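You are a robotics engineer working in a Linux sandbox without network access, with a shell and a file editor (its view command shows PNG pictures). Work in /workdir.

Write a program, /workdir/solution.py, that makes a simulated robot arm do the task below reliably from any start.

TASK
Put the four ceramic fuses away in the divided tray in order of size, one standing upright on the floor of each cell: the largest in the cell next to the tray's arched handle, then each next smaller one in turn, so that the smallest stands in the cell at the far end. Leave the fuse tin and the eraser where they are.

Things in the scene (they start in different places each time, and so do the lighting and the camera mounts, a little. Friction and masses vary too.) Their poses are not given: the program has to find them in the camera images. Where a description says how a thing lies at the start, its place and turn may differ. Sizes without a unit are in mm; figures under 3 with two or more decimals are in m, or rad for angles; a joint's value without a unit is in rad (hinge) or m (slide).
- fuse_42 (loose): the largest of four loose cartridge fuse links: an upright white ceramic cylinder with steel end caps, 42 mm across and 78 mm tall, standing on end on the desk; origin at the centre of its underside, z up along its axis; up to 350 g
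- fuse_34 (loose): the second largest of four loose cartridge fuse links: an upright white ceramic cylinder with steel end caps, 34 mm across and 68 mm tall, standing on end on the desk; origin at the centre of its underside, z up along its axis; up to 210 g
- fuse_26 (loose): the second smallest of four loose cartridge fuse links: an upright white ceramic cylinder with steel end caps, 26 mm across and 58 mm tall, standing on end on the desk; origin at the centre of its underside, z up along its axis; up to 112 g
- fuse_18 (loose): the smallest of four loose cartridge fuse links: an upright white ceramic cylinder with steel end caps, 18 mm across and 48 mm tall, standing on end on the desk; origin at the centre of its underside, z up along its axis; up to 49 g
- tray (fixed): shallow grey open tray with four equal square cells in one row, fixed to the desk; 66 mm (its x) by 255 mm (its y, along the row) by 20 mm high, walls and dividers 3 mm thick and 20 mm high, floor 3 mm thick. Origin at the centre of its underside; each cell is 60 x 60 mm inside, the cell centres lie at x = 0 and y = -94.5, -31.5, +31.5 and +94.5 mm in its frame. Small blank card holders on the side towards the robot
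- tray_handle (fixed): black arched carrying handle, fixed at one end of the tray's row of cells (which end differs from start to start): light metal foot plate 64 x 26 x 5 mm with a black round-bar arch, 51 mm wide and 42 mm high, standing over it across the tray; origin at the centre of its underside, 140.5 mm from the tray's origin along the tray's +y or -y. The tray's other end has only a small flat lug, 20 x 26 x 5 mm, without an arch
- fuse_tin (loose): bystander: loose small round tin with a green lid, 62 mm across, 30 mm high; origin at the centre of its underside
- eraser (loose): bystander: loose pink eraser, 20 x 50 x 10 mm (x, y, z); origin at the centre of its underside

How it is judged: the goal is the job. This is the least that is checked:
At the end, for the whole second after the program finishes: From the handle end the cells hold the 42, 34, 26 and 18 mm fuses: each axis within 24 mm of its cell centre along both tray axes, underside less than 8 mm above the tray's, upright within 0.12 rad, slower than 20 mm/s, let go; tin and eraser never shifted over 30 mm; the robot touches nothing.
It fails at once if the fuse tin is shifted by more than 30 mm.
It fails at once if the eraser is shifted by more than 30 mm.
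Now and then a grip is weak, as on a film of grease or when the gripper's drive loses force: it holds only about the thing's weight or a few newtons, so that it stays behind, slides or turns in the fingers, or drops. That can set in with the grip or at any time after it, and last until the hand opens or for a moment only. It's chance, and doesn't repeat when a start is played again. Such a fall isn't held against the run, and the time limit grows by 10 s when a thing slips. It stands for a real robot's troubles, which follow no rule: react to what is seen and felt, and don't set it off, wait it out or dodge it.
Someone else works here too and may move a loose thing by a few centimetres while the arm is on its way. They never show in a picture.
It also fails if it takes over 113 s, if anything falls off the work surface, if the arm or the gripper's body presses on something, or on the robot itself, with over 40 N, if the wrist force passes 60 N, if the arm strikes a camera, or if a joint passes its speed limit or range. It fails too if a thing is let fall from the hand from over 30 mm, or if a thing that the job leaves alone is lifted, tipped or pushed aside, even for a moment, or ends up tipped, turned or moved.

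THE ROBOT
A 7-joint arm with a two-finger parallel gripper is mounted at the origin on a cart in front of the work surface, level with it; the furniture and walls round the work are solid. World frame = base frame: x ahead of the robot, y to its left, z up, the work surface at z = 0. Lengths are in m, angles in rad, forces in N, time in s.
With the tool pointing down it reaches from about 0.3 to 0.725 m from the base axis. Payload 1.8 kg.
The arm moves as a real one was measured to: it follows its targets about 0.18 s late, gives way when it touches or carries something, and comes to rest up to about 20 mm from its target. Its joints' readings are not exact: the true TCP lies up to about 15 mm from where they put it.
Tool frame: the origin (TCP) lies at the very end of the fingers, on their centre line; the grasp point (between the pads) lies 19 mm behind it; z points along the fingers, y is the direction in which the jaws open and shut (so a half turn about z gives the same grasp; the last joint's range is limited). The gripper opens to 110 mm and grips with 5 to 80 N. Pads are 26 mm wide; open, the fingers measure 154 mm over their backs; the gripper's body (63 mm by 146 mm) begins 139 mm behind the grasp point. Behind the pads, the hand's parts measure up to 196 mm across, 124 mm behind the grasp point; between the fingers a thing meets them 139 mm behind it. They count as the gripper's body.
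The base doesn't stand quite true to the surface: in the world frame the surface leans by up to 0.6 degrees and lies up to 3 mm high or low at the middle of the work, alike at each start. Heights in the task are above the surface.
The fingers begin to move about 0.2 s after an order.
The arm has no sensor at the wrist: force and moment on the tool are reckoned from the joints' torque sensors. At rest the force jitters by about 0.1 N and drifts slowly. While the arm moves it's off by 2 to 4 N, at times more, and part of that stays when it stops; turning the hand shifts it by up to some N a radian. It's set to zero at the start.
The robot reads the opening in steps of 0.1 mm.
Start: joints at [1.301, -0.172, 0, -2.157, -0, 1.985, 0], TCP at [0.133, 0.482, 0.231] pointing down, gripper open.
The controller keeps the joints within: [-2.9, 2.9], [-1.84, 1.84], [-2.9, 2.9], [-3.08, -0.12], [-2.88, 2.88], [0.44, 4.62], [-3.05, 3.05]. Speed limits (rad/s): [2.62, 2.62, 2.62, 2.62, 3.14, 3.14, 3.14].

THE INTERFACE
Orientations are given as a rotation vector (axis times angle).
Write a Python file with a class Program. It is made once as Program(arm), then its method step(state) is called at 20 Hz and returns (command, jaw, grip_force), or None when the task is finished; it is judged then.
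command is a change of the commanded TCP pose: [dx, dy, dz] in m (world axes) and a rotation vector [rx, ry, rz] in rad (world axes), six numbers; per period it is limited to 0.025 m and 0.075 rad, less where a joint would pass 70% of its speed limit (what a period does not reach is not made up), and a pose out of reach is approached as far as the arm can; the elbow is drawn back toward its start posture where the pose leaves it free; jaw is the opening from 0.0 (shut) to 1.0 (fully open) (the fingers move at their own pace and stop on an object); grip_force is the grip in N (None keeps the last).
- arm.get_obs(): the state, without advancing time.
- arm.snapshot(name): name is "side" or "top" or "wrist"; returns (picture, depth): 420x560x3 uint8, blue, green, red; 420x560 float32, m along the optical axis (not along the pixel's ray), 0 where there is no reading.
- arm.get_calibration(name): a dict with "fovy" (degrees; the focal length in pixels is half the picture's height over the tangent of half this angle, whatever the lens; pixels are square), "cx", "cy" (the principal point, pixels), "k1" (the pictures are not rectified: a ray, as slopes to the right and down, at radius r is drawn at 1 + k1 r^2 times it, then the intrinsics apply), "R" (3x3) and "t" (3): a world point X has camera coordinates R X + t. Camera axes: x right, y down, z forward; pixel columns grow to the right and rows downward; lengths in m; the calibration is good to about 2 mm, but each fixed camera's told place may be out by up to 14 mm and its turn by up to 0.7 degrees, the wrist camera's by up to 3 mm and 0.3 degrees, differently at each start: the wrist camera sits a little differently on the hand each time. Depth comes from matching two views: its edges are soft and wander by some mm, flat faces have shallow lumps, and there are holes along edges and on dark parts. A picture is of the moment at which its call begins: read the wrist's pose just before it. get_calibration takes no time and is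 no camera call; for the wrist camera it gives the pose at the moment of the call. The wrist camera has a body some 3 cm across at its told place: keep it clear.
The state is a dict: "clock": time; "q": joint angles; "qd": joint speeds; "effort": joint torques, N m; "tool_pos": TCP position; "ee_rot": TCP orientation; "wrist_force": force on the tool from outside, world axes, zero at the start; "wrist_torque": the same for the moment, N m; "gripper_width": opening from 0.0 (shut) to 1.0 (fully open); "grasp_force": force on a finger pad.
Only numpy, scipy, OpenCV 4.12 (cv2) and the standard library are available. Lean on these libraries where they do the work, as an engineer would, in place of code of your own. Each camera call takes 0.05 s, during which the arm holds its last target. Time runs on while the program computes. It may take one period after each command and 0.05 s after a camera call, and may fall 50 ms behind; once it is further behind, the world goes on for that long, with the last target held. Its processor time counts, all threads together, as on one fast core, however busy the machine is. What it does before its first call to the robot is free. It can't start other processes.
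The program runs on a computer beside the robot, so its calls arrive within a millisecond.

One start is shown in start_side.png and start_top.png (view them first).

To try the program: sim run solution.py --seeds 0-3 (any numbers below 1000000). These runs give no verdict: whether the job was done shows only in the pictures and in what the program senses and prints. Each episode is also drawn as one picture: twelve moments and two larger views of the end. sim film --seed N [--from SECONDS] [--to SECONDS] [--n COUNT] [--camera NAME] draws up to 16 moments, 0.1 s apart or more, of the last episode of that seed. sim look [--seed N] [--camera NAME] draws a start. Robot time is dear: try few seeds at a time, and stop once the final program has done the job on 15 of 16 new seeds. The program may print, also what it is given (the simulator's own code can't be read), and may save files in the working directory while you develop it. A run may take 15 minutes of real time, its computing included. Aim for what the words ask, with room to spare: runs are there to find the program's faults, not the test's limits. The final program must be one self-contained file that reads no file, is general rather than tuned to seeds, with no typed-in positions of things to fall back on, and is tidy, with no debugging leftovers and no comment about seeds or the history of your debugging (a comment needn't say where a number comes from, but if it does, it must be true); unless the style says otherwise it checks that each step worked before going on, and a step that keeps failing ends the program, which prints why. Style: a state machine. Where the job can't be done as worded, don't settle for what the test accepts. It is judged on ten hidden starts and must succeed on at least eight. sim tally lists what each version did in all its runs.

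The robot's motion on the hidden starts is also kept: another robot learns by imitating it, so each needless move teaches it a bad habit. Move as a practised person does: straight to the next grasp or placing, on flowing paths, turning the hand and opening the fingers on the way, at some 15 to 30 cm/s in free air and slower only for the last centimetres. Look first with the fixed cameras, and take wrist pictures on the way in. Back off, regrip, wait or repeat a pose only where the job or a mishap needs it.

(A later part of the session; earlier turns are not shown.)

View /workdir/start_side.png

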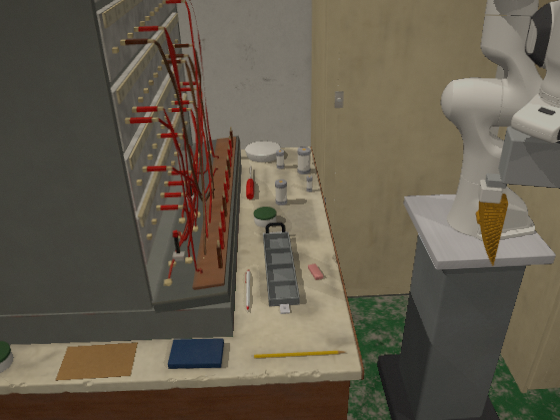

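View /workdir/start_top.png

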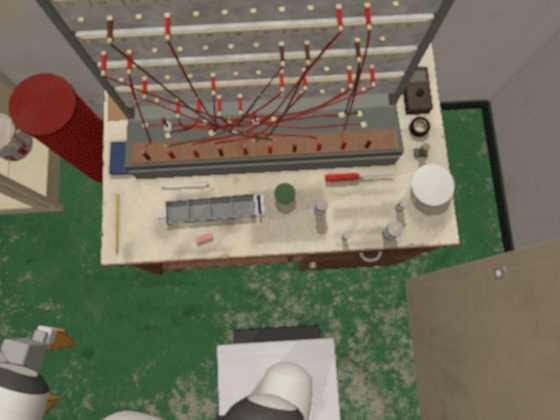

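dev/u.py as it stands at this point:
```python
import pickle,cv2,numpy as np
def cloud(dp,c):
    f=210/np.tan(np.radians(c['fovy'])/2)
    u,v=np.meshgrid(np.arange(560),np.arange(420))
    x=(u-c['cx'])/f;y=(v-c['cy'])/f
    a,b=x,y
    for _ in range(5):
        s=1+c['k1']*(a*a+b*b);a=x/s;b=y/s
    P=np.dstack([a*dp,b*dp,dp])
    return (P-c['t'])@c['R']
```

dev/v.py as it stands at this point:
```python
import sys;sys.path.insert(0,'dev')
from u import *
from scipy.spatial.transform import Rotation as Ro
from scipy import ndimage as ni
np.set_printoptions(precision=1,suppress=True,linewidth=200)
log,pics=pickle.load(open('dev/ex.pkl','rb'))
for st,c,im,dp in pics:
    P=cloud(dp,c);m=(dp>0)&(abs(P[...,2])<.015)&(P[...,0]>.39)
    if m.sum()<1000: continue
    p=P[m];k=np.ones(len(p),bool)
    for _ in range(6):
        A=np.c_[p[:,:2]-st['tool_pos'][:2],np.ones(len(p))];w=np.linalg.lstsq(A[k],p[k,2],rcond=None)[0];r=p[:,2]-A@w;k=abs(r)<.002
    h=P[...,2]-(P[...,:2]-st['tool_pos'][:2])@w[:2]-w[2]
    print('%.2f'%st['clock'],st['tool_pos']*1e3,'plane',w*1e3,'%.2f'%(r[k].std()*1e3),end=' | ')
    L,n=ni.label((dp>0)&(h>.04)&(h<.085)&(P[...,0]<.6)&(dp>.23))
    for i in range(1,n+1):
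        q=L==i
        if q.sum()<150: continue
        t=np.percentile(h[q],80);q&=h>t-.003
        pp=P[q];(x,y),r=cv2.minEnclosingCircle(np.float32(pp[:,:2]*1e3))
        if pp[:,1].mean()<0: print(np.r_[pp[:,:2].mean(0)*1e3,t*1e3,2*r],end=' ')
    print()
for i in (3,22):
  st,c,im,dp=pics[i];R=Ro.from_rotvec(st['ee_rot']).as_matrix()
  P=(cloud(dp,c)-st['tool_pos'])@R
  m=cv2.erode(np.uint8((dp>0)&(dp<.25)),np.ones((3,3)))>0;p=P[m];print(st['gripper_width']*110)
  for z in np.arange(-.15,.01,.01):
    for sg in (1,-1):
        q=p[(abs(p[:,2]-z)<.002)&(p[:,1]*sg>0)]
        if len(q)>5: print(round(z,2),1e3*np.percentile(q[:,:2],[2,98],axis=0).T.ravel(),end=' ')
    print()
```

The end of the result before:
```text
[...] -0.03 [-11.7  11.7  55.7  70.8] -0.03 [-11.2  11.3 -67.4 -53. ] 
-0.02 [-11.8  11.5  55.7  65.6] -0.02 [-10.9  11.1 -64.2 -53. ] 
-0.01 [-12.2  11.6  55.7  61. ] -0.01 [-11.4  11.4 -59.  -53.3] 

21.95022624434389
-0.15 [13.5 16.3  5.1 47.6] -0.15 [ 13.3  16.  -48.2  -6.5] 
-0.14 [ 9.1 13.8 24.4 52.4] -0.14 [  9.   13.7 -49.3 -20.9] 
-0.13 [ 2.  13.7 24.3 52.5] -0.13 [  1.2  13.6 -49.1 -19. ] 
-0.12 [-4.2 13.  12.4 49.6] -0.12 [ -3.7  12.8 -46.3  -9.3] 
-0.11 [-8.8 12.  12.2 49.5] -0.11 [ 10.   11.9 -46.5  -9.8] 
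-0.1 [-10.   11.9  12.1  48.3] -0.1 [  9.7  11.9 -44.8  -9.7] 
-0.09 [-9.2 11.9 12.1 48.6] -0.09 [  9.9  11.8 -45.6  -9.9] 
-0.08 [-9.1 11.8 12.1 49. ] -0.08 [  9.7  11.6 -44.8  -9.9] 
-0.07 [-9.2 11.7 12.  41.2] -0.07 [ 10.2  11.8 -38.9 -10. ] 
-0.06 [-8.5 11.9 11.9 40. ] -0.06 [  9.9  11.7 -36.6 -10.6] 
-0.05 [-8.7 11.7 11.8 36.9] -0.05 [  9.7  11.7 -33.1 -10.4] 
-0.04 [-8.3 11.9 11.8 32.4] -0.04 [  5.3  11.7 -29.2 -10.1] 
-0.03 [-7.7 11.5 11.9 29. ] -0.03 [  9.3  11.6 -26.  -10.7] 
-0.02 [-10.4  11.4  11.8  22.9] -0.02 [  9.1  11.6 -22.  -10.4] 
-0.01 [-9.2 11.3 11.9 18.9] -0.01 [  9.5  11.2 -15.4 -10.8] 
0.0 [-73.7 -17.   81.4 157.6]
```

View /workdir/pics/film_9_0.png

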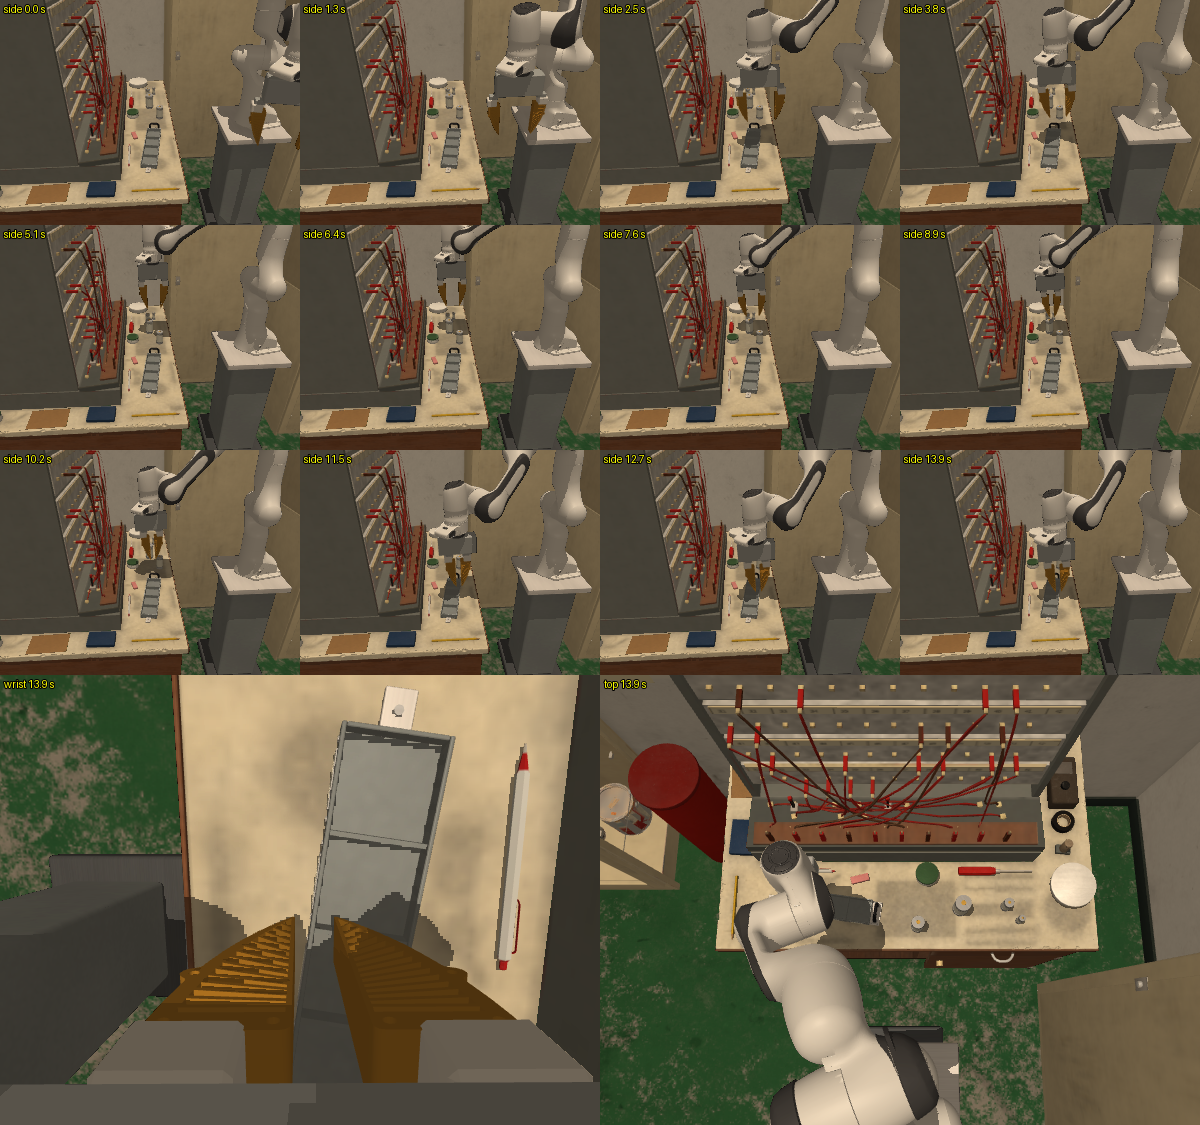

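```bash
cd /workdir; cat > dev/v.py <<'E'
import sys;sys.path.insert(0,'dev')
from u import *
from scipy.spatial.transform import Rotation as Ro
np.set_printoptions(precision=2,suppress=True,linewidth=200)
log,pics=pickle.load(open('dev/ex.pkl','rb'))
t=np.array([l[0]['clock'] for l in log]);p=np.array([l[0]['tool_pos'] for l in log]);c=np.array([l[1] for l in log])
# c[i] was issued at t[i]-0.05
res=[]
for dl in np.arange(0,.25,.02):
  for tau in np.arange(.01,.2,.02):
    e=p[0].copy();E=[e.copy()]
    for i in range(1,len(t)):
        u=np.array([np.interp(t[i]-dl,t,c[:,k]) for k in range(3)]);dt=t[i]-t[i-1];e+=(u-e)*dt/(dt+tau);E.append(e.copy())
    r=p-np.array(E);res.append((r[:,1].std()*1e3,np.diff(r[:,1]).std()*1e3,dl,tau))
print(np.array(sorted(res)[:6]))
DH=[(0,.333,0),(0,0,-90),(0,.316,90),(.0825,0,90),(-.0825,.384,-90),(0,0,90),(.088,0,90)]
def fk(q,off=np.eye(4)):
    T=np.eye(4);F=[]
    for (a,d,al),th in zip(DH,q):
        al=np.radians(al);ca,sa,ct,s=np.cos(al),np.sin(al),np.cos(th),np.sin(th)
        T=T@np.array([[ct,-s,0,a],[s*ca,ct*ca,-sa,-d*sa],[s*sa,ct*sa,ca,d*ca],[0,0,0,1]]);F.append(T)
    return T@off,F
st=log[0][0];T=np.eye(4);T[:3,:3]=Ro.from_rotvec(st['ee_rot']).as_matrix();T[:3,3]=st['tool_pos']
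off=np.linalg.inv(fk(st['q'])[0])@T;print(off);q0=st['q'].copy()
def go(q,p,R,n):
    for _ in range(n):
        T,F=fk(q,off);J=np.array([np.r_[np.cross(f[:3,2],T[:3,3]-f[:3,3]),f[:3,2]] for f in F]).T
        e=np.r_[p-T[:3,3],(R*Ro.from_matrix(T[:3,:3]).inv()).as_rotvec()];Ji=np.linalg.pinv(J)
        q=q+Ji@e*min(1,.1/np.linalg.norm(e))+.05*(np.eye(7)-Ji@J)@(q0-q)
    return q,F
def ori(y,pt): return Ro.from_euler('ZYX',[y,pt,np.pi])
print(log[120][0]['q'],go(q0,log[120][0]['tool_pos'],Ro.from_rotvec(log[120][0]['ee_rot']),100)[0])
for P in ([.44,0,.03],[.46,.3,.03],[.48,-.3,.03]):
  qq,_=go(q0,np.array(P),ori(1.57,0),60)
  for az in range(-180,180,30):
   for tilt in (50,):
    y=np.radians((az+90)%180-90);pt=np.radians(tilt)*(1 if abs(np.cos(y-np.radians(az))-1)<.1 else -1)
    q=qq
    for u in np.linspace(0,1,20): q,F=go(q,np.array(P),ori(1.57+(y-1.57)*u,pt*u),4)
    print(P,az,tilt,round(np.degrees(y)),q,'elbow',F[3][:3,3],'wrist',F[5][:3,3])
E
python3 dev/v.py
```

```text
[[2.93 1.09 0.16 0.03]
 [2.94 1.26 0.18 0.01]
 [2.99 0.93 0.14 0.05]
 [3.13 0.86 0.12 0.07]
 [3.34 1.03 0.1  0.09]
 [3.66 1.07 0.08 0.11]]
[[ 1.   -0.   -0.   -0.  ]
 [ 0.    1.   -0.   -0.  ]
 [ 0.    0.    1.    0.35]
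 [ 0.    0.    0.    1.  ]]
[-0.04 -0.03 -0.34 -2.2  -0.02  2.16 -1.93] [ 1.22 -0.61 -1.46 -2.16 -0.67  1.97 -1.46]
[0.44, 0, 0.03] -180 50 0 [ 2.09 -0.95 -2.21 -3.09  0.2   4.6  -0.8 ] elbow [ 0.2  -0.22  0.48] wrist [0.13 0.06 0.21]
[0.44, 0, 0.03] -150 50 30 [ 1.12 -0.92 -1.9  -3.1  -0.04  3.57 -1.48] elbow [-0.05 -0.28  0.5 ] wrist [ 0.16 -0.06  0.25]
[0.44, 0, 0.03] -120 50 60 [ 0.29  0.17 -0.8  -2.63  1.34  2.11 -2.68] elbow [ 0.12 -0.03  0.64] wrist [ 0.3  -0.17  0.31]
[0.44, 0, 0.03] -90 50 -90 [ 0.09  0.43 -0.61 -2.23  0.99  1.78  0.39] elbow [ 0.2  -0.03  0.59] wrist [ 0.41 -0.21  0.32]
[0.44, 0, 0.03] -60 50 -60 [ 0.05  0.65 -0.49 -1.83  0.71  1.54  0.27] elbow [ 0.25 -0.03  0.54] wrist [ 0.53 -0.2   0.32]
[0.44, 0, 0.03] -30 50 -30 [ 0.11  0.82 -0.41 -1.49  0.46  1.36  0.09] elbow [ 0.28 -0.    0.49] wrist [ 0.62 -0.11  0.32]
[0.44, 0, 0.03] 0 50 0 [ 0.27  0.89 -0.38 -1.35  0.21  1.31 -0.15] elbow [0.29 0.05 0.47] wrist [0.65 0.01 0.32]
[0.44, 0, 0.03] 30 50 30 [ 0.51  0.81 -0.39 -1.51 -0.04  1.46 -0.4 ] elbow [0.26 0.11 0.5 ] wrist [0.61 0.14 0.32]
[0.44, 0, 0.03] 60 50 60 [ 0.74  0.62 -0.4  -1.87 -0.31  1.74 -0.56] elbow [0.2  0.14 0.55] wrist [0.51 0.21 0.31]
[0.44, 0, 0.03] 90 50 -90 [ 0.53  0.88  0.07 -1.68  2.36  4.43 -0.47] elbow [0.25 0.15 0.47] wrist [0.48 0.32 0.19]
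[0.44, 0, 0.03] 120 50 -60 [ 0.97  0.63 -0.21 -2.28  2.1   4.   -0.36] elbow [0.15 0.2  0.54] wrist [0.31 0.29 0.19]
[0.44, 0, 0.03] 150 50 -30 [ 2.77 -0.87 -2.23 -2.83  1.01  4.71 -0.15] elbow [ 0.28 -0.04  0.5 ] wrist [0.17 0.17 0.19]
[0.46, 0.3, 0.03] -180 50 0 [ 2.35  1.13 -1.07 -2.46  2.11  3.09 -0.47] elbow [-0.16  0.27  0.44] wrist [0.14 0.34 0.2 ]
[0.46, 0.3, 0.03] -150 50 30 [ 1.52  0.14 -0.88 -2.64  3.19  2.69 -3.02] elbow [0.07 0.09 0.64] wrist [0.27 0.2  0.32]
[0.46, 0.3, 0.03] -120 50 60 [ 0.85  0.13 -0.45 -2.63  2.15  2.5  -2.66] elbow [0.1  0.06 0.64] wrist [0.32 0.13 0.31]
[0.46, 0.3, 0.03] -90 50 -90 [ 0.53  0.3  -0.35 -2.38  1.42  2.18  0.6 ] elbow [0.16 0.06 0.61] wrist [0.41 0.08 0.31]
[0.46, 0.3, 0.03] -60 50 -60 [ 0.4   0.56 -0.28 -1.94  0.98  1.83  0.59] elbow [0.22 0.07 0.56] wrist [0.53 0.09 0.31]
[0.46, 0.3, 0.03] -30 50 -30 [ 0.36  0.85 -0.17 -1.39  0.66  1.48  0.52] elbow [0.28 0.09 0.48] wrist [0.63 0.15 0.31]
[0.46, 0.3, 0.03] 0 50 0 [-0.56 -0.82  2.59 -3.91 -0.12  3.17 -0.63] elbow [-0.25  0.14  0.49] wrist [ 0.04 -0.11  0.4 ]
[0.46, 0.3, 0.03] 30 50 30 [ 0.59  1.29 -0.08 -0.56  0.09  0.97  0.01] elbow [0.25 0.17 0.46] wrist [0.56 0.35 0.32]
[0.46, 0.3, 0.03] 60 50 60 [ 0.76  1.6  -0.23 -0.   -0.07  0.77 -0.43] elbow [0.23 0.23 0.35] wrist [0.52 0.49 0.31]
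[0.46, 0.3, 0.03] 90 50 -90 [ 1.33  1.03 -0.65 -1.28 -0.05  1.53  2.34] elbow [0.12 0.28 0.44] wrist [0.4  0.53 0.3 ]
[0.46, 0.3, 0.03] 120 50 -60 [ 1.96  1.08 -1.11 -1.9   0.16  2.08  1.89] elbow [-0.05  0.3   0.45] wrist [0.26 0.47 0.27]
[0.46, 0.3, 0.03] 150 50 -30 [ 2.37  1.25 -1.23 -2.38  0.62  2.62  1.28] elbow [-0.17  0.27  0.4 ] wrist [0.17 0.37 0.23]
[0.48, -0.3, 0.03] -180 50 0 [ 1.08 -0.8  -2.17 -2.7  -0.59  3.52 -0.77] elbow [-0.06 -0.26  0.52] wrist [ 0.17 -0.24  0.2 ]
[0.48, -0.3, 0.03] -150 50 30 [ 0.83 -1.27 -1.91 -2.34 -0.65  2.63 -1.24] elbow [-0.15 -0.28  0.4 ] wrist [ 0.19 -0.37  0.23]
[0.48, -0.3, 0.03] -120 50 60 [ 1.1  -1.46 -1.81 -1.82 -0.61  1.95 -1.59] elbow [-0.07 -0.32  0.35] wrist [ 0.27 -0.49  0.26]
[0.48, -0.3, 0.03] -90 50 -90 [ 1.6  -1.45 -1.87 -1.17 -0.55  1.41  1.13] elbow [ 0.09 -0.31  0.35] wrist [ 0.4  -0.54  0.28]
[0.48, -0.3, 0.03] -60 50 -60 [-0.73  0.4  -2.96 -5.18  3.16  1.74  0.55] elbow [ 0.01 -0.02  0.66] wrist [ 0.34 -0.22  0.61]
[0.48, -0.3, 0.03] -30 50 -30 [ 1.63 -0.6  -2.66 -1.41 -0.01  1.55  0.25] elbow [ 0.05 -0.23  0.56] wrist [ 0.21 -0.58  0.49]
[0.48, -0.3, 0.03] 0 50 0 [ 2.89 -1.61 -2.38  0.14 -1.19  0.8  -0.58] elbow [0.3  0.03 0.22] wrist [ 0.62 -0.15  0.37]
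[0.48, -0.3, 0.03] 30 50 30 [ 2.34 -1.21 -2.12 -1.2  -1.29  1.08 -0.35] elbow [ 0.27 -0.17  0.4 ] wrist [ 0.65 -0.17  0.32]
[0.48, -0.3, 0.03] 60 50 60 [ 2.14 -0.96 -2.08 -1.82 -1.43  1.36 -0.47] elbow [ 0.21 -0.2   0.48] wrist [ 0.55 -0.09  0.31]
[0.48, -0.3, 0.03] 90 50 -90 [ 2.4  -1.07 -2.26 -1.92  1.4   4.69 -0.5 ] elbow [ 0.27 -0.15  0.44] wrist [0.52 0.02 0.19]
[0.48, -0.3, 0.03] 120 50 -60 [ 2.16 -0.83 -2.26 -2.5   0.97  4.47 -0.47] elbow [ 0.2  -0.19  0.51] wrist [ 0.36 -0.01  0.19]
[0.48, -0.3, 0.03] 150 50 -30 [ 1.65 -0.75 -2.21 -2.8   0.26  4.2  -0.7 ] elbow [ 0.09 -0.24  0.53] wrist [ 0.24 -0.1   0.2 ]
```

```bash
cd /workdir; sed -n '/^DH=/,/^st=log/p' dev/v.py > /tmp/k.py; cat > dev/v.py <<'E'
import sys;sys.path.insert(0,'dev')
from u import *
from scipy.spatial.transform import Rotation as Ro
np.set_printoptions(precision=2,suppress=True,linewidth=200)
log,pics=pickle.load(open('dev/ex.pkl','rb'))
exec(open('/tmp/k.py').read())
off=np.eye(4);off[2,3]=.35;off=np.linalg.inv(fk(st['q'])[0])@T;print(off[2,3]*1000);q0=st['q'].copy()
for i in range(0,len(log),15): print(log[i][0]['clock'],log[i][0]['q'])
for name,W in (('all',np.ones(7)),('q3',np.eye(7)[2]),('no17',np.array([0,1,1,1,1,1,0]))):
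 for k in (0,.002,.005,.01,.02,.05,.1):
  q=q0.copy();er=[]
  for s,p,r in log:
    for it in range(2):
        T,F=fk(q,off);J=np.array([np.r_[np.cross(f[:3,2],T[:3,3]-f[:3,3]),f[:3,2]] for f in F]).T
        e=np.r_[s['tool_pos']-T[:3,3],(Ro.from_rotvec(s['ee_rot'])*Ro.from_matrix(T[:3,:3]).inv()).as_rotvec()];Ji=np.linalg.pinv(J)
        q=q+Ji@e+(it==0)*k*(np.eye(7)-Ji@J)@(W*(q0-q))
    er.append(q-s['q'])
  print(name,k,np.abs(er).max(0))
E
python3 dev/v.py
```

```text
348.3
0.0 [ 1.3  -0.17  0.   -2.16 -0.    1.99  0.  ]
0.8 [ 1.26 -0.19 -0.09 -2.22 -0.01  2.   -0.27]
1.65 [ 1.   -0.23 -0.35 -2.34 -0.07  2.11 -0.86]
2.45 [ 0.82 -0.07 -0.42 -2.23 -0.04  2.16 -1.13]
3.3 [ 0.72 -0.07 -0.32 -2.23 -0.03  2.16 -1.14]
4.1 [ 0.54 -0.09 -0.33 -2.26 -0.04  2.16 -1.32]
4.95 [ 0.21 -0.12 -0.49 -2.27 -0.06  2.16 -1.8 ]
5.75 [ 0.07 -0.04 -0.45 -2.2  -0.03  2.16 -1.93]
6.6 [-0.04 -0.03 -0.34 -2.2  -0.02  2.16 -1.93]
7.4 [-0.12  0.07 -0.27 -2.24  0.01  2.28 -1.95]
8.25 [-0.18  0.07 -0.2  -2.24  0.01  2.28 -1.95]
9.05 [-0.22  0.07 -0.16 -2.24  0.01  2.29 -1.95]
9.9 [-0.16  0.02 -0.02 -2.3   0.01  2.3  -1.78]
10.7 [ 0.07 -0.01  0.19 -2.34  0.01  2.31 -1.34]
11.55 [ 0.18  0.08  0.2  -2.27  0.01  2.34 -1.2 ]
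12.35 [ 0.23  0.13  0.16 -2.27  0.    2.39 -1.2 ]
all 0 [0.95 0.06 0.95 0.   0.18 0.01 0.13]
all 0.002 [0.89 0.06 0.89 0.   0.16 0.01 0.11]
all 0.005 [0.83 0.06 0.83 0.   0.14 0.01 0.1 ]
all 0.01 [0.76 0.06 0.76 0.   0.13 0.01 0.09]
all 0.02 [0.69 0.06 0.69 0.   0.12 0.01 0.08]
all 0.05 [0.66 0.06 0.66 0.   0.11 0.01 0.08]
all 0.1 [0.69 0.07 0.69 0.   0.11 0.01 0.08]
q3 0 [0.95 0.06 0.95 0.   0.18 0.01 0.13]
q3 0.002 [0.81 0.05 0.81 0.   0.14 0.01 0.1 ]
q3 0.005 [0.64 0.04 0.64 0.   0.1  0.01 0.07]
q3 0.01 [0.43 0.03 0.43 0.   0.06 0.   0.04]
q3 0.02 [0.19 0.01 0.19 0.   0.03 0.   0.02]
q3 0.05 [0.12 0.01 0.12 0.   0.01 0.   0.01]
q3 0.1 [0.3  0.01 0.29 0.   0.04 0.   0.03]
no17 0 [0.95 0.06 0.95 0.   0.18 0.01 0.13]
no17 0.002 [0.81 0.05 0.81 0.   0.14 0.01 0.1 ]
no17 0.005 [0.63 0.04 0.64 0.   0.1  0.01 0.07]
no17 0.01 [0.42 0.03 0.43 0.   0.06 0.   0.04]
no17 0.02 [0.19 0.01 0.19 0.   0.03 0.   0.02]
no17 0.05 [0.12 0.01 0.12 0.   0.02 0.   0.01]
no17 0.1 [0.3  0.01 0.29 0.   0.04 0.   0.03]
```

```bash
cd /workdir; cat > dev/v.py <<'E'
import sys;sys.path.insert(0,'dev')
from u import *
from scipy.spatial.transform import Rotation as Ro
np.set_printoptions(precision=2,suppress=True,linewidth=200)
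log,pics=pickle.load(open('dev/ex.pkl','rb'))
exec(open('/tmp/k.py').read())
off=np.eye(4);off[2,3]=.3483;q0=st['q'].copy()
lo=np.array([-2.9,-1.84,-2.9,-3.08,-2.88,.44,-3.05]);hi=np.array([2.9,1.84,2.9,-.12,2.88,4.62,3.05])
def go(q,p,R,n):
    for _ in range(n):
        T,F=fk(q,off);J=np.array([np.r_[np.cross(f[:3,2],T[:3,3]-f[:3,3]),f[:3,2]] for f in F]).T
        e=np.r_[p-T[:3,3],(R*Ro.from_matrix(T[:3,:3]).inv()).as_rotvec()];Ji=np.linalg.pinv(J)
        q=q+Ji@e*min(1,.1/np.linalg.norm(e))+.035*(np.eye(7)-Ji@J)[2]*(0-q[2])
    return q,F,np.linalg.svd(J)[1][-1]
def ori(y,pt): return Ro.from_euler('ZYX',[y,pt,np.pi])
for P in ([.44,0,.03],[.55,0,.03],[.44,.3,.03],[.55,.33,.03],[.44,-.3,.03],[.55,-.3,.03]):
  qq,_,_=go(q0,np.array(P),ori(1.57,0),200)
  print(P)
  for y in range(-150,181,30):
   s=''
   for pt in (-55,-45,-35,35,45,55):
    q=qq;m=9;sv=9
    for u in np.r_[np.linspace(0,1,40),np.ones(15)]:
        q,F,v=go(q,np.array(P),ori(1.57+(np.radians(y)-1.57)*u,np.radians(pt)*u),1);mm=np.minimum(q-lo,hi-q);sv=min(sv,v)
        if mm.min()<m: m=mm.min();j=mm.argmin()+1
    az=(y+(0 if pt>0 else 180)+180)%360-180
    s+=' | az%4d m%5.2f(j%d) sv%.2f'%(az,m,j,sv)
   print('%4d'%y,s)
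E
python3 dev/v.py
```

```text
[0.44, 0, 0.03]
-150  | az  30 m 0.08(j4) sv0.04 | az  30 m 0.13(j4) sv0.04 | az  30 m-0.02(j7) sv0.05 | az-150 m 0.24(j4) sv0.08 | az-150 m 0.19(j4) sv0.11 | az-150 m 0.15(j4) sv0.13
-120  | az  60 m-0.39(j6) sv0.01 | az  60 m 0.10(j4) sv0.04 | az  60 m 0.17(j4) sv0.05 | az-120 m 0.39(j4) sv0.15 | az-120 m 0.42(j4) sv0.17 | az-120 m 0.47(j4) sv0.18
 -90  | az  90 m-2.26(j5) sv0.00 | az  90 m 0.10(j4) sv0.03 | az  90 m 0.13(j4) sv0.04 | az -90 m 0.49(j4) sv0.20 | az -90 m 0.49(j4) sv0.18 | az -90 m 0.49(j4) sv0.17
 -60  | az 120 m-2.06(j5) sv0.04 | az 120 m-6.13(j3) sv0.00 | az 120 m 0.09(j4) sv0.04 | az -60 m 0.49(j4) sv0.19 | az -60 m 0.49(j4) sv0.17 | az -60 m 0.49(j4) sv0.15
 -30  | az 150 m-1.37(j5) sv0.06 | az 150 m-1.41(j5) sv0.04 | az 150 m-0.07(j5) sv0.00 | az -30 m 0.49(j4) sv0.17 | az -30 m 0.49(j4) sv0.15 | az -30 m 0.49(j4) sv0.12
   0  | az-180 m-0.26(j5) sv0.09 | az-180 m-0.25(j5) sv0.07 | az-180 m-0.22(j5) sv0.04 | az   0 m 0.49(j4) sv0.17 | az   0 m 0.49(j4) sv0.14 | az   0 m 0.49(j4) sv0.10
  30  | az-150 m 0.15(j4) sv0.12 | az-150 m 0.19(j4) sv0.10 | az-150 m 0.24(j4) sv0.08 | az  30 m 0.49(j4) sv0.17 | az  30 m 0.49(j4) sv0.15 | az  30 m 0.49(j4) sv0.12
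  60  | az-120 m 0.31(j7) sv0.18 | az-120 m 0.42(j4) sv0.17 | az-120 m 0.39(j4) sv0.15 | az  60 m 0.49(j4) sv0.20 | az  60 m 0.49(j4) sv0.18 | az  60 m 0.49(j4) sv0.17
  90  | az -90 m 0.34(j7) sv0.20 | az -90 m 0.44(j7) sv0.21 | az -90 m 0.49(j4) sv0.21 | az  90 m 0.49(j4) sv0.21 | az  90 m 0.49(j4) sv0.21 | az  90 m 0.49(j4) sv0.21
 120  | az -60 m 0.30(j7) sv0.17 | az -60 m 0.33(j7) sv0.18 | az -60 m 0.38(j7) sv0.20 | az 120 m 0.39(j4) sv0.15 | az 120 m 0.42(j4) sv0.17 | az 120 m 0.47(j4) sv0.18
 150  | az -30 m 0.16(j7) sv0.12 | az -30 m 0.15(j7) sv0.15 | az -30 m 0.16(j7) sv0.17 | az 150 m 0.24(j4) sv0.08 | az 150 m 0.19(j4) sv0.11 | az 150 m 0.15(j4) sv0.12
 180  | az   0 m-0.08(j7) sv0.10 | az   0 m-0.08(j7) sv0.14 | az   0 m-0.09(j7) sv0.17 | az-180 m-0.21(j5) sv0.05 | az-180 m-0.25(j5) sv0.07 | az-180 m-0.26(j5) sv0.09
[0.55, 0, 0.03]
-150  | az  30 m-3.56(j4) sv0.00 | az  30 m 0.36(j7) sv0.05 | az  30 m 0.34(j7) sv0.11 | az-150 m 0.54(j4) sv0.11 | az-150 m 0.50(j4) sv0.14 | az-150 m 0.44(j4) sv0.14
-120  | az  60 m 0.37(j4) sv0.03 | az  60 m 0.45(j4) sv0.06 | az  60 m 0.53(j4) sv0.11 | az-120 m 0.71(j4) sv0.16 | az-120 m 0.73(j4) sv0.14 | az-120 m 0.76(j4) sv0.12
 -90  | az  90 m-0.20(j6) sv0.01 | az  90 m 0.39(j4) sv0.03 | az  90 m 0.48(j4) sv0.08 | az -90 m 0.86(j4) sv0.15 | az -90 m 0.86(j4) sv0.13 | az -90 m 0.86(j4) sv0.10
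 -60  | az 120 m-1.23(j5) sv0.03 | az 120 m 0.40(j6) sv0.01 | az 120 m 0.43(j4) sv0.04 | az -60 m 0.86(j4) sv0.14 | az -60 m 0.86(j4) sv0.11 | az -60 m 0.75(j2) sv0.06
 -30  | az 150 m-1.30(j5) sv0.06 | az 150 m-1.10(j5) sv0.04 | az 150 m 0.42(j4) sv0.02 | az -30 m 0.86(j4) sv0.11 | az -30 m 0.70(j4) sv0.05 | az -30 m-4.17(j4) sv0.01
   0  | az-180 m-0.27(j5) sv0.11 | az-180 m-0.26(j5) sv0.08 | az-180 m-0.01(j5) sv0.04 | az   0 m 0.86(j4) sv0.09 | az   0 m-4.11(j4) sv0.00 | az   0 m-6.08(j4) sv0.00
  30  | az-150 m 0.26(j7) sv0.16 | az-150 m 0.51(j7) sv0.13 | az-150 m 0.55(j4) sv0.10 | az  30 m 0.86(j4) sv0.11 | az  30 m 0.71(j4) sv0.05 | az  30 m-5.48(j4) sv0.00
  60  | az-120 m 0.46(j7) sv0.20 | az-120 m 0.63(j7) sv0.20 | az-120 m 0.71(j4) sv0.20 | az  60 m 0.86(j4) sv0.15 | az  60 m 0.86(j4) sv0.13 | az  60 m 0.85(j2) sv0.10
  90  | az -90 m 0.53(j7) sv0.18 | az -90 m 0.61(j7) sv0.19 | az -90 m 0.72(j7) sv0.19 | az  90 m 0.86(j4) sv0.19 | az  90 m 0.86(j4) sv0.19 | az  90 m 0.86(j4) sv0.18
 120  | az -60 m 0.50(j7) sv0.10 | az -60 m 0.49(j7) sv0.13 | az -60 m 0.52(j7) sv0.15 | az 120 m 0.71(j4) sv0.19 | az 120 m 0.72(j4) sv0.20 | az 120 m 0.75(j4) sv0.20
 150  | az -30 m-5.47(j4) sv0.00 | az -30 m 0.29(j7) sv0.05 | az -30 m 0.26(j7) sv0.11 | az 150 m 0.55(j4) sv0.10 | az 150 m 0.51(j4) sv0.13 | az 150 m 0.45(j4) sv0.16
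 180  | az   0 m-6.53(j4) sv0.01 | az   0 m-3.25(j4) sv0.00 | az   0 m-0.06(j7) sv0.09 | az-180 m-0.02(j5) sv0.04 | az-180 m-0.26(j5) sv0.08 | az-180 m-0.27(j5) sv0.10
[0.44, 0.3, 0.03]
-150  | az  30 m-0.86(j4) sv0.01 | az  30 m-0.10(j7) sv0.03 | az  30 m-0.06(j7) sv0.11 | az-150 m-0.36(j5) sv0.05 | az-150 m-0.45(j5) sv0.10 | az-150 m-0.42(j5) sv0.14
-120  | az  60 m-8.94(j4) sv0.00 | az  60 m 0.25(j7) sv0.07 | az  60 m 0.25(j7) sv0.12 | az-120 m 0.50(j4) sv0.09 | az-120 m 0.44(j4) sv0.13 | az-120 m 0.37(j4) sv0.16
 -90  | az  90 m 0.42(j4) sv0.07 | az  90 m 0.47(j7) sv0.10 | az  90 m 0.50(j7) sv0.14 | az -90 m 0.62(j4) sv0.17 | az -90 m 0.63(j4) sv0.16 | az -90 m 0.65(j4) sv0.15
 -60  | az 120 m 0.37(j4) sv0.04 | az 120 m 0.43(j4) sv0.07 | az 120 m 0.49(j4) sv0.11 | az -60 m 0.80(j4) sv0.17 | az -60 m 0.80(j4) sv0.15 | az -60 m 0.80(j4) sv0.14
 -30  | az 150 m 0.34(j4) sv0.02 | az 150 m 0.37(j4) sv0.04 | az 150 m 0.44(j4) sv0.08 | az -30 m 0.80(j4) sv0.16 | az -30 m 0.80(j4) sv0.13 | az -30 m 0.80(j4) sv0.10
   0  | az-180 m-1.45(j5) sv0.03 | az-180 m-0.19(j5) sv0.01 | az-180 m 0.36(j4) sv0.03 | az   0 m 0.80(j4) sv0.13 | az   0 m 0.80(j4) sv0.09 | az   0 m-2.16(j4) sv0.00
  30  | az-150 m-0.42(j5) sv0.07 | az-150 m-0.45(j5) sv0.05 | az-150 m-0.26(j5) sv0.03 | az  30 m 0.80(j4) sv0.11 | az  30 m 0.54(j4) sv0.03 | az  30 m-52.73(j4) sv0.00
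  60  | az-120 m 0.21(j7) sv0.12 | az-120 m 0.44(j7) sv0.10 | az-120 m 0.50(j4) sv0.09 | az  60 m 0.80(j4) sv0.12 | az  60 m 0.80(j2) sv0.07 | az  60 m-1.74(j4) sv0.01
  90  | az -90 m 0.42(j7) sv0.17 | az -90 m 0.60(j7) sv0.17 | az -90 m 0.62(j4) sv0.17 | az  90 m 0.80(j4) sv0.16 | az  90 m 0.80(j4) sv0.13 | az  90 m 0.80(j4) sv0.10
 120  | az -60 m 0.50(j7) sv0.19 | az -60 m 0.59(j7) sv0.20 | az -60 m 0.72(j4) sv0.20 | az 120 m 0.80(j4) sv0.19 | az 120 m 0.80(j4) sv0.19 | az 120 m 0.80(j4) sv0.18
 150  | az -30 m 0.48(j7) sv0.13 | az -30 m 0.50(j7) sv0.15 | az -30 m 0.54(j7) sv0.17 | az 150 m 0.70(j4) sv0.20 | az 150 m 0.72(j4) sv0.20 | az 150 m 0.76(j4) sv0.20
 180  | az   0 m-0.48(j4) sv0.00 | az   0 m 0.31(j7) sv0.09 | az   0 m 0.30(j7) sv0.13 | az-180 m 0.51(j4) sv0.11 | az-180 m 0.47(j4) sv0.14 | az-180 m 0.43(j4) sv0.17
[0.55, 0.33, 0.03]
-150  | az  30 m-5.09(j4) sv0.01 | az  30 m-1.20(j4) sv0.01 | az  30 m-2.09(j6) sv0.00 | az-150 m 0.61(j5) sv0.04 | az-150 m-0.16(j5) sv0.10 | az-150 m-0.29(j5) sv0.10
-120  | az  60 m-3.81(j4) sv0.02 | az  60 m-7.76(j4) sv0.01 | az  60 m-17.26(j4) sv0.00 | az-120 m 0.80(j4) sv0.11 | az-120 m 0.77(j4) sv0.11 | az-120 m 0.71(j4) sv0.08
 -90  | az  90 m-2.47(j4) sv0.01 | az  90 m 0.06(j4) sv0.00 | az  90 m 0.76(j7) sv0.08 | az -90 m 1.00(j4) sv0.11 | az -90 m 0.95(j2) sv0.09 | az -90 m 0.72(j4) sv0.05
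 -60  | az 120 m 0.47(j2) sv0.10 | az 120 m 0.74(j4) sv0.11 | az 120 m 0.82(j4) sv0.14 | az -60 m 1.00(j2) sv0.10 | az -60 m 0.76(j4) sv0.06 | az -60 m 0.32(j4) sv0.00
 -30  | az 150 m 0.27(j2) sv0.07 | az 150 m 0.66(j4) sv0.09 | az 150 m 0.75(j4) sv0.12 | az -30 m 0.81(j4) sv0.06 | az -30 m-6.22(j4) sv0.00 | az -30 m-0.86(j4) sv0.01
   0  | az-180 m 0.18(j6) sv0.04 | az-180 m 0.64(j4) sv0.06 | az-180 m 0.65(j4) sv0.09 | az   0 m-2.00(j4) sv0.01 | az   0 m-14.17(j4) sv0.00 | az   0 m-14.31(j4) sv0.00
  30  | az-150 m-0.30(j5) sv0.05 | az-150 m-0.16(j5) sv0.03 | az-150 m 0.64(j4) sv0.05 | az  30 m-1.75(j4) sv0.01 | az  30 m-24.79(j4) sv0.00 | az  30 m-6.78(j4) sv0.01
  60  | az-120 m 0.31(j7) sv0.13 | az-120 m 0.60(j7) sv0.11 | az-120 m 0.80(j4) sv0.09 | az  60 m-1.48(j4) sv0.01 | az  60 m-8.89(j4) sv0.01 | az  60 m-13.60(j4) sv0.01
  90  | az -90 m 0.61(j7) sv0.17 | az -90 m 0.80(j7) sv0.17 | az -90 m 0.98(j4) sv0.17 | az  90 m 0.90(j2) sv0.09 | az  90 m-0.68(j4) sv0.00 | az  90 m-6.17(j4) sv0.00
 120  | az -60 m 0.72(j7) sv0.14 | az -60 m 0.79(j7) sv0.15 | az -60 m 0.89(j7) sv0.16 | az 120 m 1.21(j2) sv0.15 | az 120 m 1.10(j2) sv0.14 | az 120 m 0.97(j2) sv0.13
 150  | az -30 m-4.94(j4) sv0.00 | az -30 m 0.55(j4) sv0.03 | az -30 m 0.67(j7) sv0.09 | az 150 m 1.01(j4) sv0.16 | az 150 m 1.01(j4) sv0.16 | az 150 m 1.04(j4) sv0.16
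 180  | az   0 m-19.96(j4) sv0.00 | az   0 m-0.57(j4) sv0.01 | az   0 m-0.53(j4) sv0.01 | az-180 m 0.81(j4) sv0.11 | az-180 m 0.78(j4) sv0.13 | az-180 m 0.73(j4) sv0.16
[0.44, -0.3, 0.03]
-150  | az  30 m-1.79(j2) sv0.04 | az  30 m-1.59(j2) sv0.03 | az  30 m-1.23(j2) sv0.03 | az-150 m-1.20(j2) sv0.16 | az-150 m-1.29(j2) sv0.14 | az-150 m-1.37(j2) sv0.12
-120  | az  60 m-1.91(j2) sv0.01 | az  60 m-1.70(j2) sv0.04 | az  60 m-1.44(j2) sv0.03 | az-120 m-0.91(j2) sv0.16 | az-120 m-0.92(j2) sv0.13 | az-120 m-0.92(j2) sv0.10
 -90  | az  90 m-2.06(j2) sv0.06 | az  90 m-1.83(j2) sv0.05 | az  90 m-1.57(j2) sv0.05 | az -90 m-0.65(j2) sv0.14 | az -90 m-0.57(j2) sv0.11 | az -90 m-0.48(j2) sv0.06
 -60  | az 120 m-2.27(j2) sv0.08 | az 120 m-2.00(j2) sv0.07 | az 120 m-1.72(j2) sv0.06 | az -60 m-0.44(j2) sv0.12 | az -60 m-0.40(j2) sv0.07 | az -60 m-2.03(j4) sv0.01
 -30  | az 150 m-2.34(j2) sv0.10 | az 150 m-2.09(j2) sv0.09 | az 150 m-1.79(j2) sv0.08 | az -30 m-0.43(j2) sv0.11 | az -30 m-0.40(j2) sv0.02 | az -30 m-6.06(j4) sv0.01
   0  | az-180 m-1.94(j2) sv0.14 | az-180 m-1.77(j2) sv0.12 | az-180 m-1.55(j2) sv0.11 | az   0 m-0.42(j2) sv0.13 | az   0 m-0.39(j2) sv0.09 | az   0 m-0.91(j4) sv0.01
  30  | az-150 m-1.37(j2) sv0.17 | az-150 m-1.29(j2) sv0.17 | az-150 m-1.19(j2) sv0.16 | az  30 m-0.42(j2) sv0.16 | az  30 m-0.39(j2) sv0.15 | az  30 m-0.38(j2) sv0.12
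  60  | az-120 m-0.91(j2) sv0.17 | az-120 m-0.89(j2) sv0.17 | az-120 m-0.87(j2) sv0.18 | az  60 m-0.41(j2) sv0.17 | az  60 m-0.39(j2) sv0.17 | az  60 m-0.38(j2) sv0.17
  90  | az -90 m-0.50(j2) sv0.10 | az -90 m-0.53(j2) sv0.13 | az -90 m-0.58(j2) sv0.16 | az  90 m-0.41(j2) sv0.16 | az  90 m-0.39(j2) sv0.16 | az  90 m-0.37(j2) sv0.17
 120  | az -60 m-2.75(j4) sv0.00 | az -60 m-0.43(j2) sv0.06 | az -60 m-0.44(j2) sv0.12 | az 120 m-0.42(j2) sv0.14 | az 120 m-0.39(j2) sv0.15 | az 120 m-0.37(j2) sv0.16
 150  | az -30 m-2.08(j2) sv0.01 | az -30 m-0.40(j2) sv0.02 | az -30 m-0.40(j2) sv0.11 | az 150 m-0.42(j2) sv0.14 | az 150 m-0.39(j2) sv0.14 | az 150 m-0.37(j2) sv0.15
 180  | az   0 m-1.95(j7) sv0.00 | az   0 m-0.38(j2) sv0.08 | az   0 m-0.38(j2) sv0.13 | az-180 m-0.44(j2) sv0.13 | az-180 m-0.40(j2) sv0.14 | az-180 m-0.38(j2) sv0.14
[0.55, -0.3, 0.03]
-150  | az  30 m-13.85(j3) sv0.00 | az  30 m 0.48(j2) sv0.05 | az  30 m 0.74(j4) sv0.10 | az-150 m 0.95(j4) sv0.11 | az-150 m 0.86(j2) sv0.07 | az-150 m-1.41(j4) sv0.00
-120  | az  60 m-7.82(j4) sv0.00 | az  60 m 0.49(j2) sv0.07 | az  60 m 0.70(j4) sv0.10 | az-120 m 0.95(j2) sv0.09 | az-120 m 0.52(j4) sv0.02 | az-120 m-0.80(j4) sv0.00
 -90  | az  90 m-0.88(j5) sv0.04 | az  90 m 0.49(j6) sv0.02 | az  90 m 0.65(j4) sv0.08 | az -90 m 0.80(j4) sv0.06 | az -90 m-5.61(j2) sv0.00 | az -90 m-1.56(j4) sv0.01
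 -60  | az 120 m-1.38(j5) sv0.07 | az 120 m-0.52(j5) sv0.03 | az 120 m 0.64(j4) sv0.05 | az -60 m-0.71(j4) sv0.00 | az -60 m-2.93(j4) sv0.01 | az -60 m-2.88(j4) sv0.01
 -30  | az 150 m-0.32(j5) sv0.11 | az 150 m-0.25(j5) sv0.08 | az 150 m 0.41(j5) sv0.03 | az -30 m-0.92(j4) sv0.00 | az -30 m-18.30(j3) sv0.00 | az -30 m-11.68(j4) sv0.01
   0  | az-180 m 0.32(j7) sv0.17 | az-180 m 0.60(j7) sv0.13 | az-180 m 0.76(j4) sv0.10 | az   0 m-11.77(j4) sv0.00 | az   0 m-104.68(j4) sv0.00 | az   0 m-5.47(j4) sv0.01
  30  | az-150 m 0.58(j7) sv0.17 | az-150 m 0.76(j7) sv0.17 | az-150 m 0.94(j4) sv0.17 | az  30 m 0.95(j2) sv0.10 | az  30 m 0.68(j4) sv0.05 | az  30 m-4.55(j4) sv0.00
  60  | az-120 m 0.66(j7) sv0.15 | az-120 m 0.73(j7) sv0.15 | az-120 m 0.83(j7) sv0.16 | az  60 m 0.97(j7) sv0.16 | az  60 m 0.97(j7) sv0.15 | az  60 m 0.97(j7) sv0.14
  90  | az -90 m-3.60(j4) sv0.00 | az -90 m 0.63(j7) sv0.06 | az -90 m 0.63(j7) sv0.11 | az  90 m 0.96(j4) sv0.18 | az  90 m 0.96(j4) sv0.18 | az  90 m 0.96(j4) sv0.18
 120  | az -60 m-1.63(j4) sv0.02 | az -60 m-8.63(j4) sv0.00 | az -60 m-0.98(j4) sv0.00 | az 120 m 0.76(j4) sv0.10 | az 120 m 0.74(j4) sv0.12 | az 120 m 0.69(j4) sv0.14
 150  | az -30 m-2.00(j4) sv0.01 | az -30 m-5.11(j7) sv0.01 | az -30 m-2.60(j2) sv0.00 | az 150 m 0.63(j4) sv0.03 | az 150 m-0.13(j5) sv0.04 | az 150 m-0.22(j5) sv0.07
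 180  | az   0 m-18.55(j4) sv0.00 | az   0 m-2.24(j4) sv0.01 | az   0 m-2.60(j4) sv0.00 | az-180 m-0.51(j7) sv0.08 | az-180 m 0.34(j7) sv0.05 | az-180 m-0.02(j6) sv0.02
```

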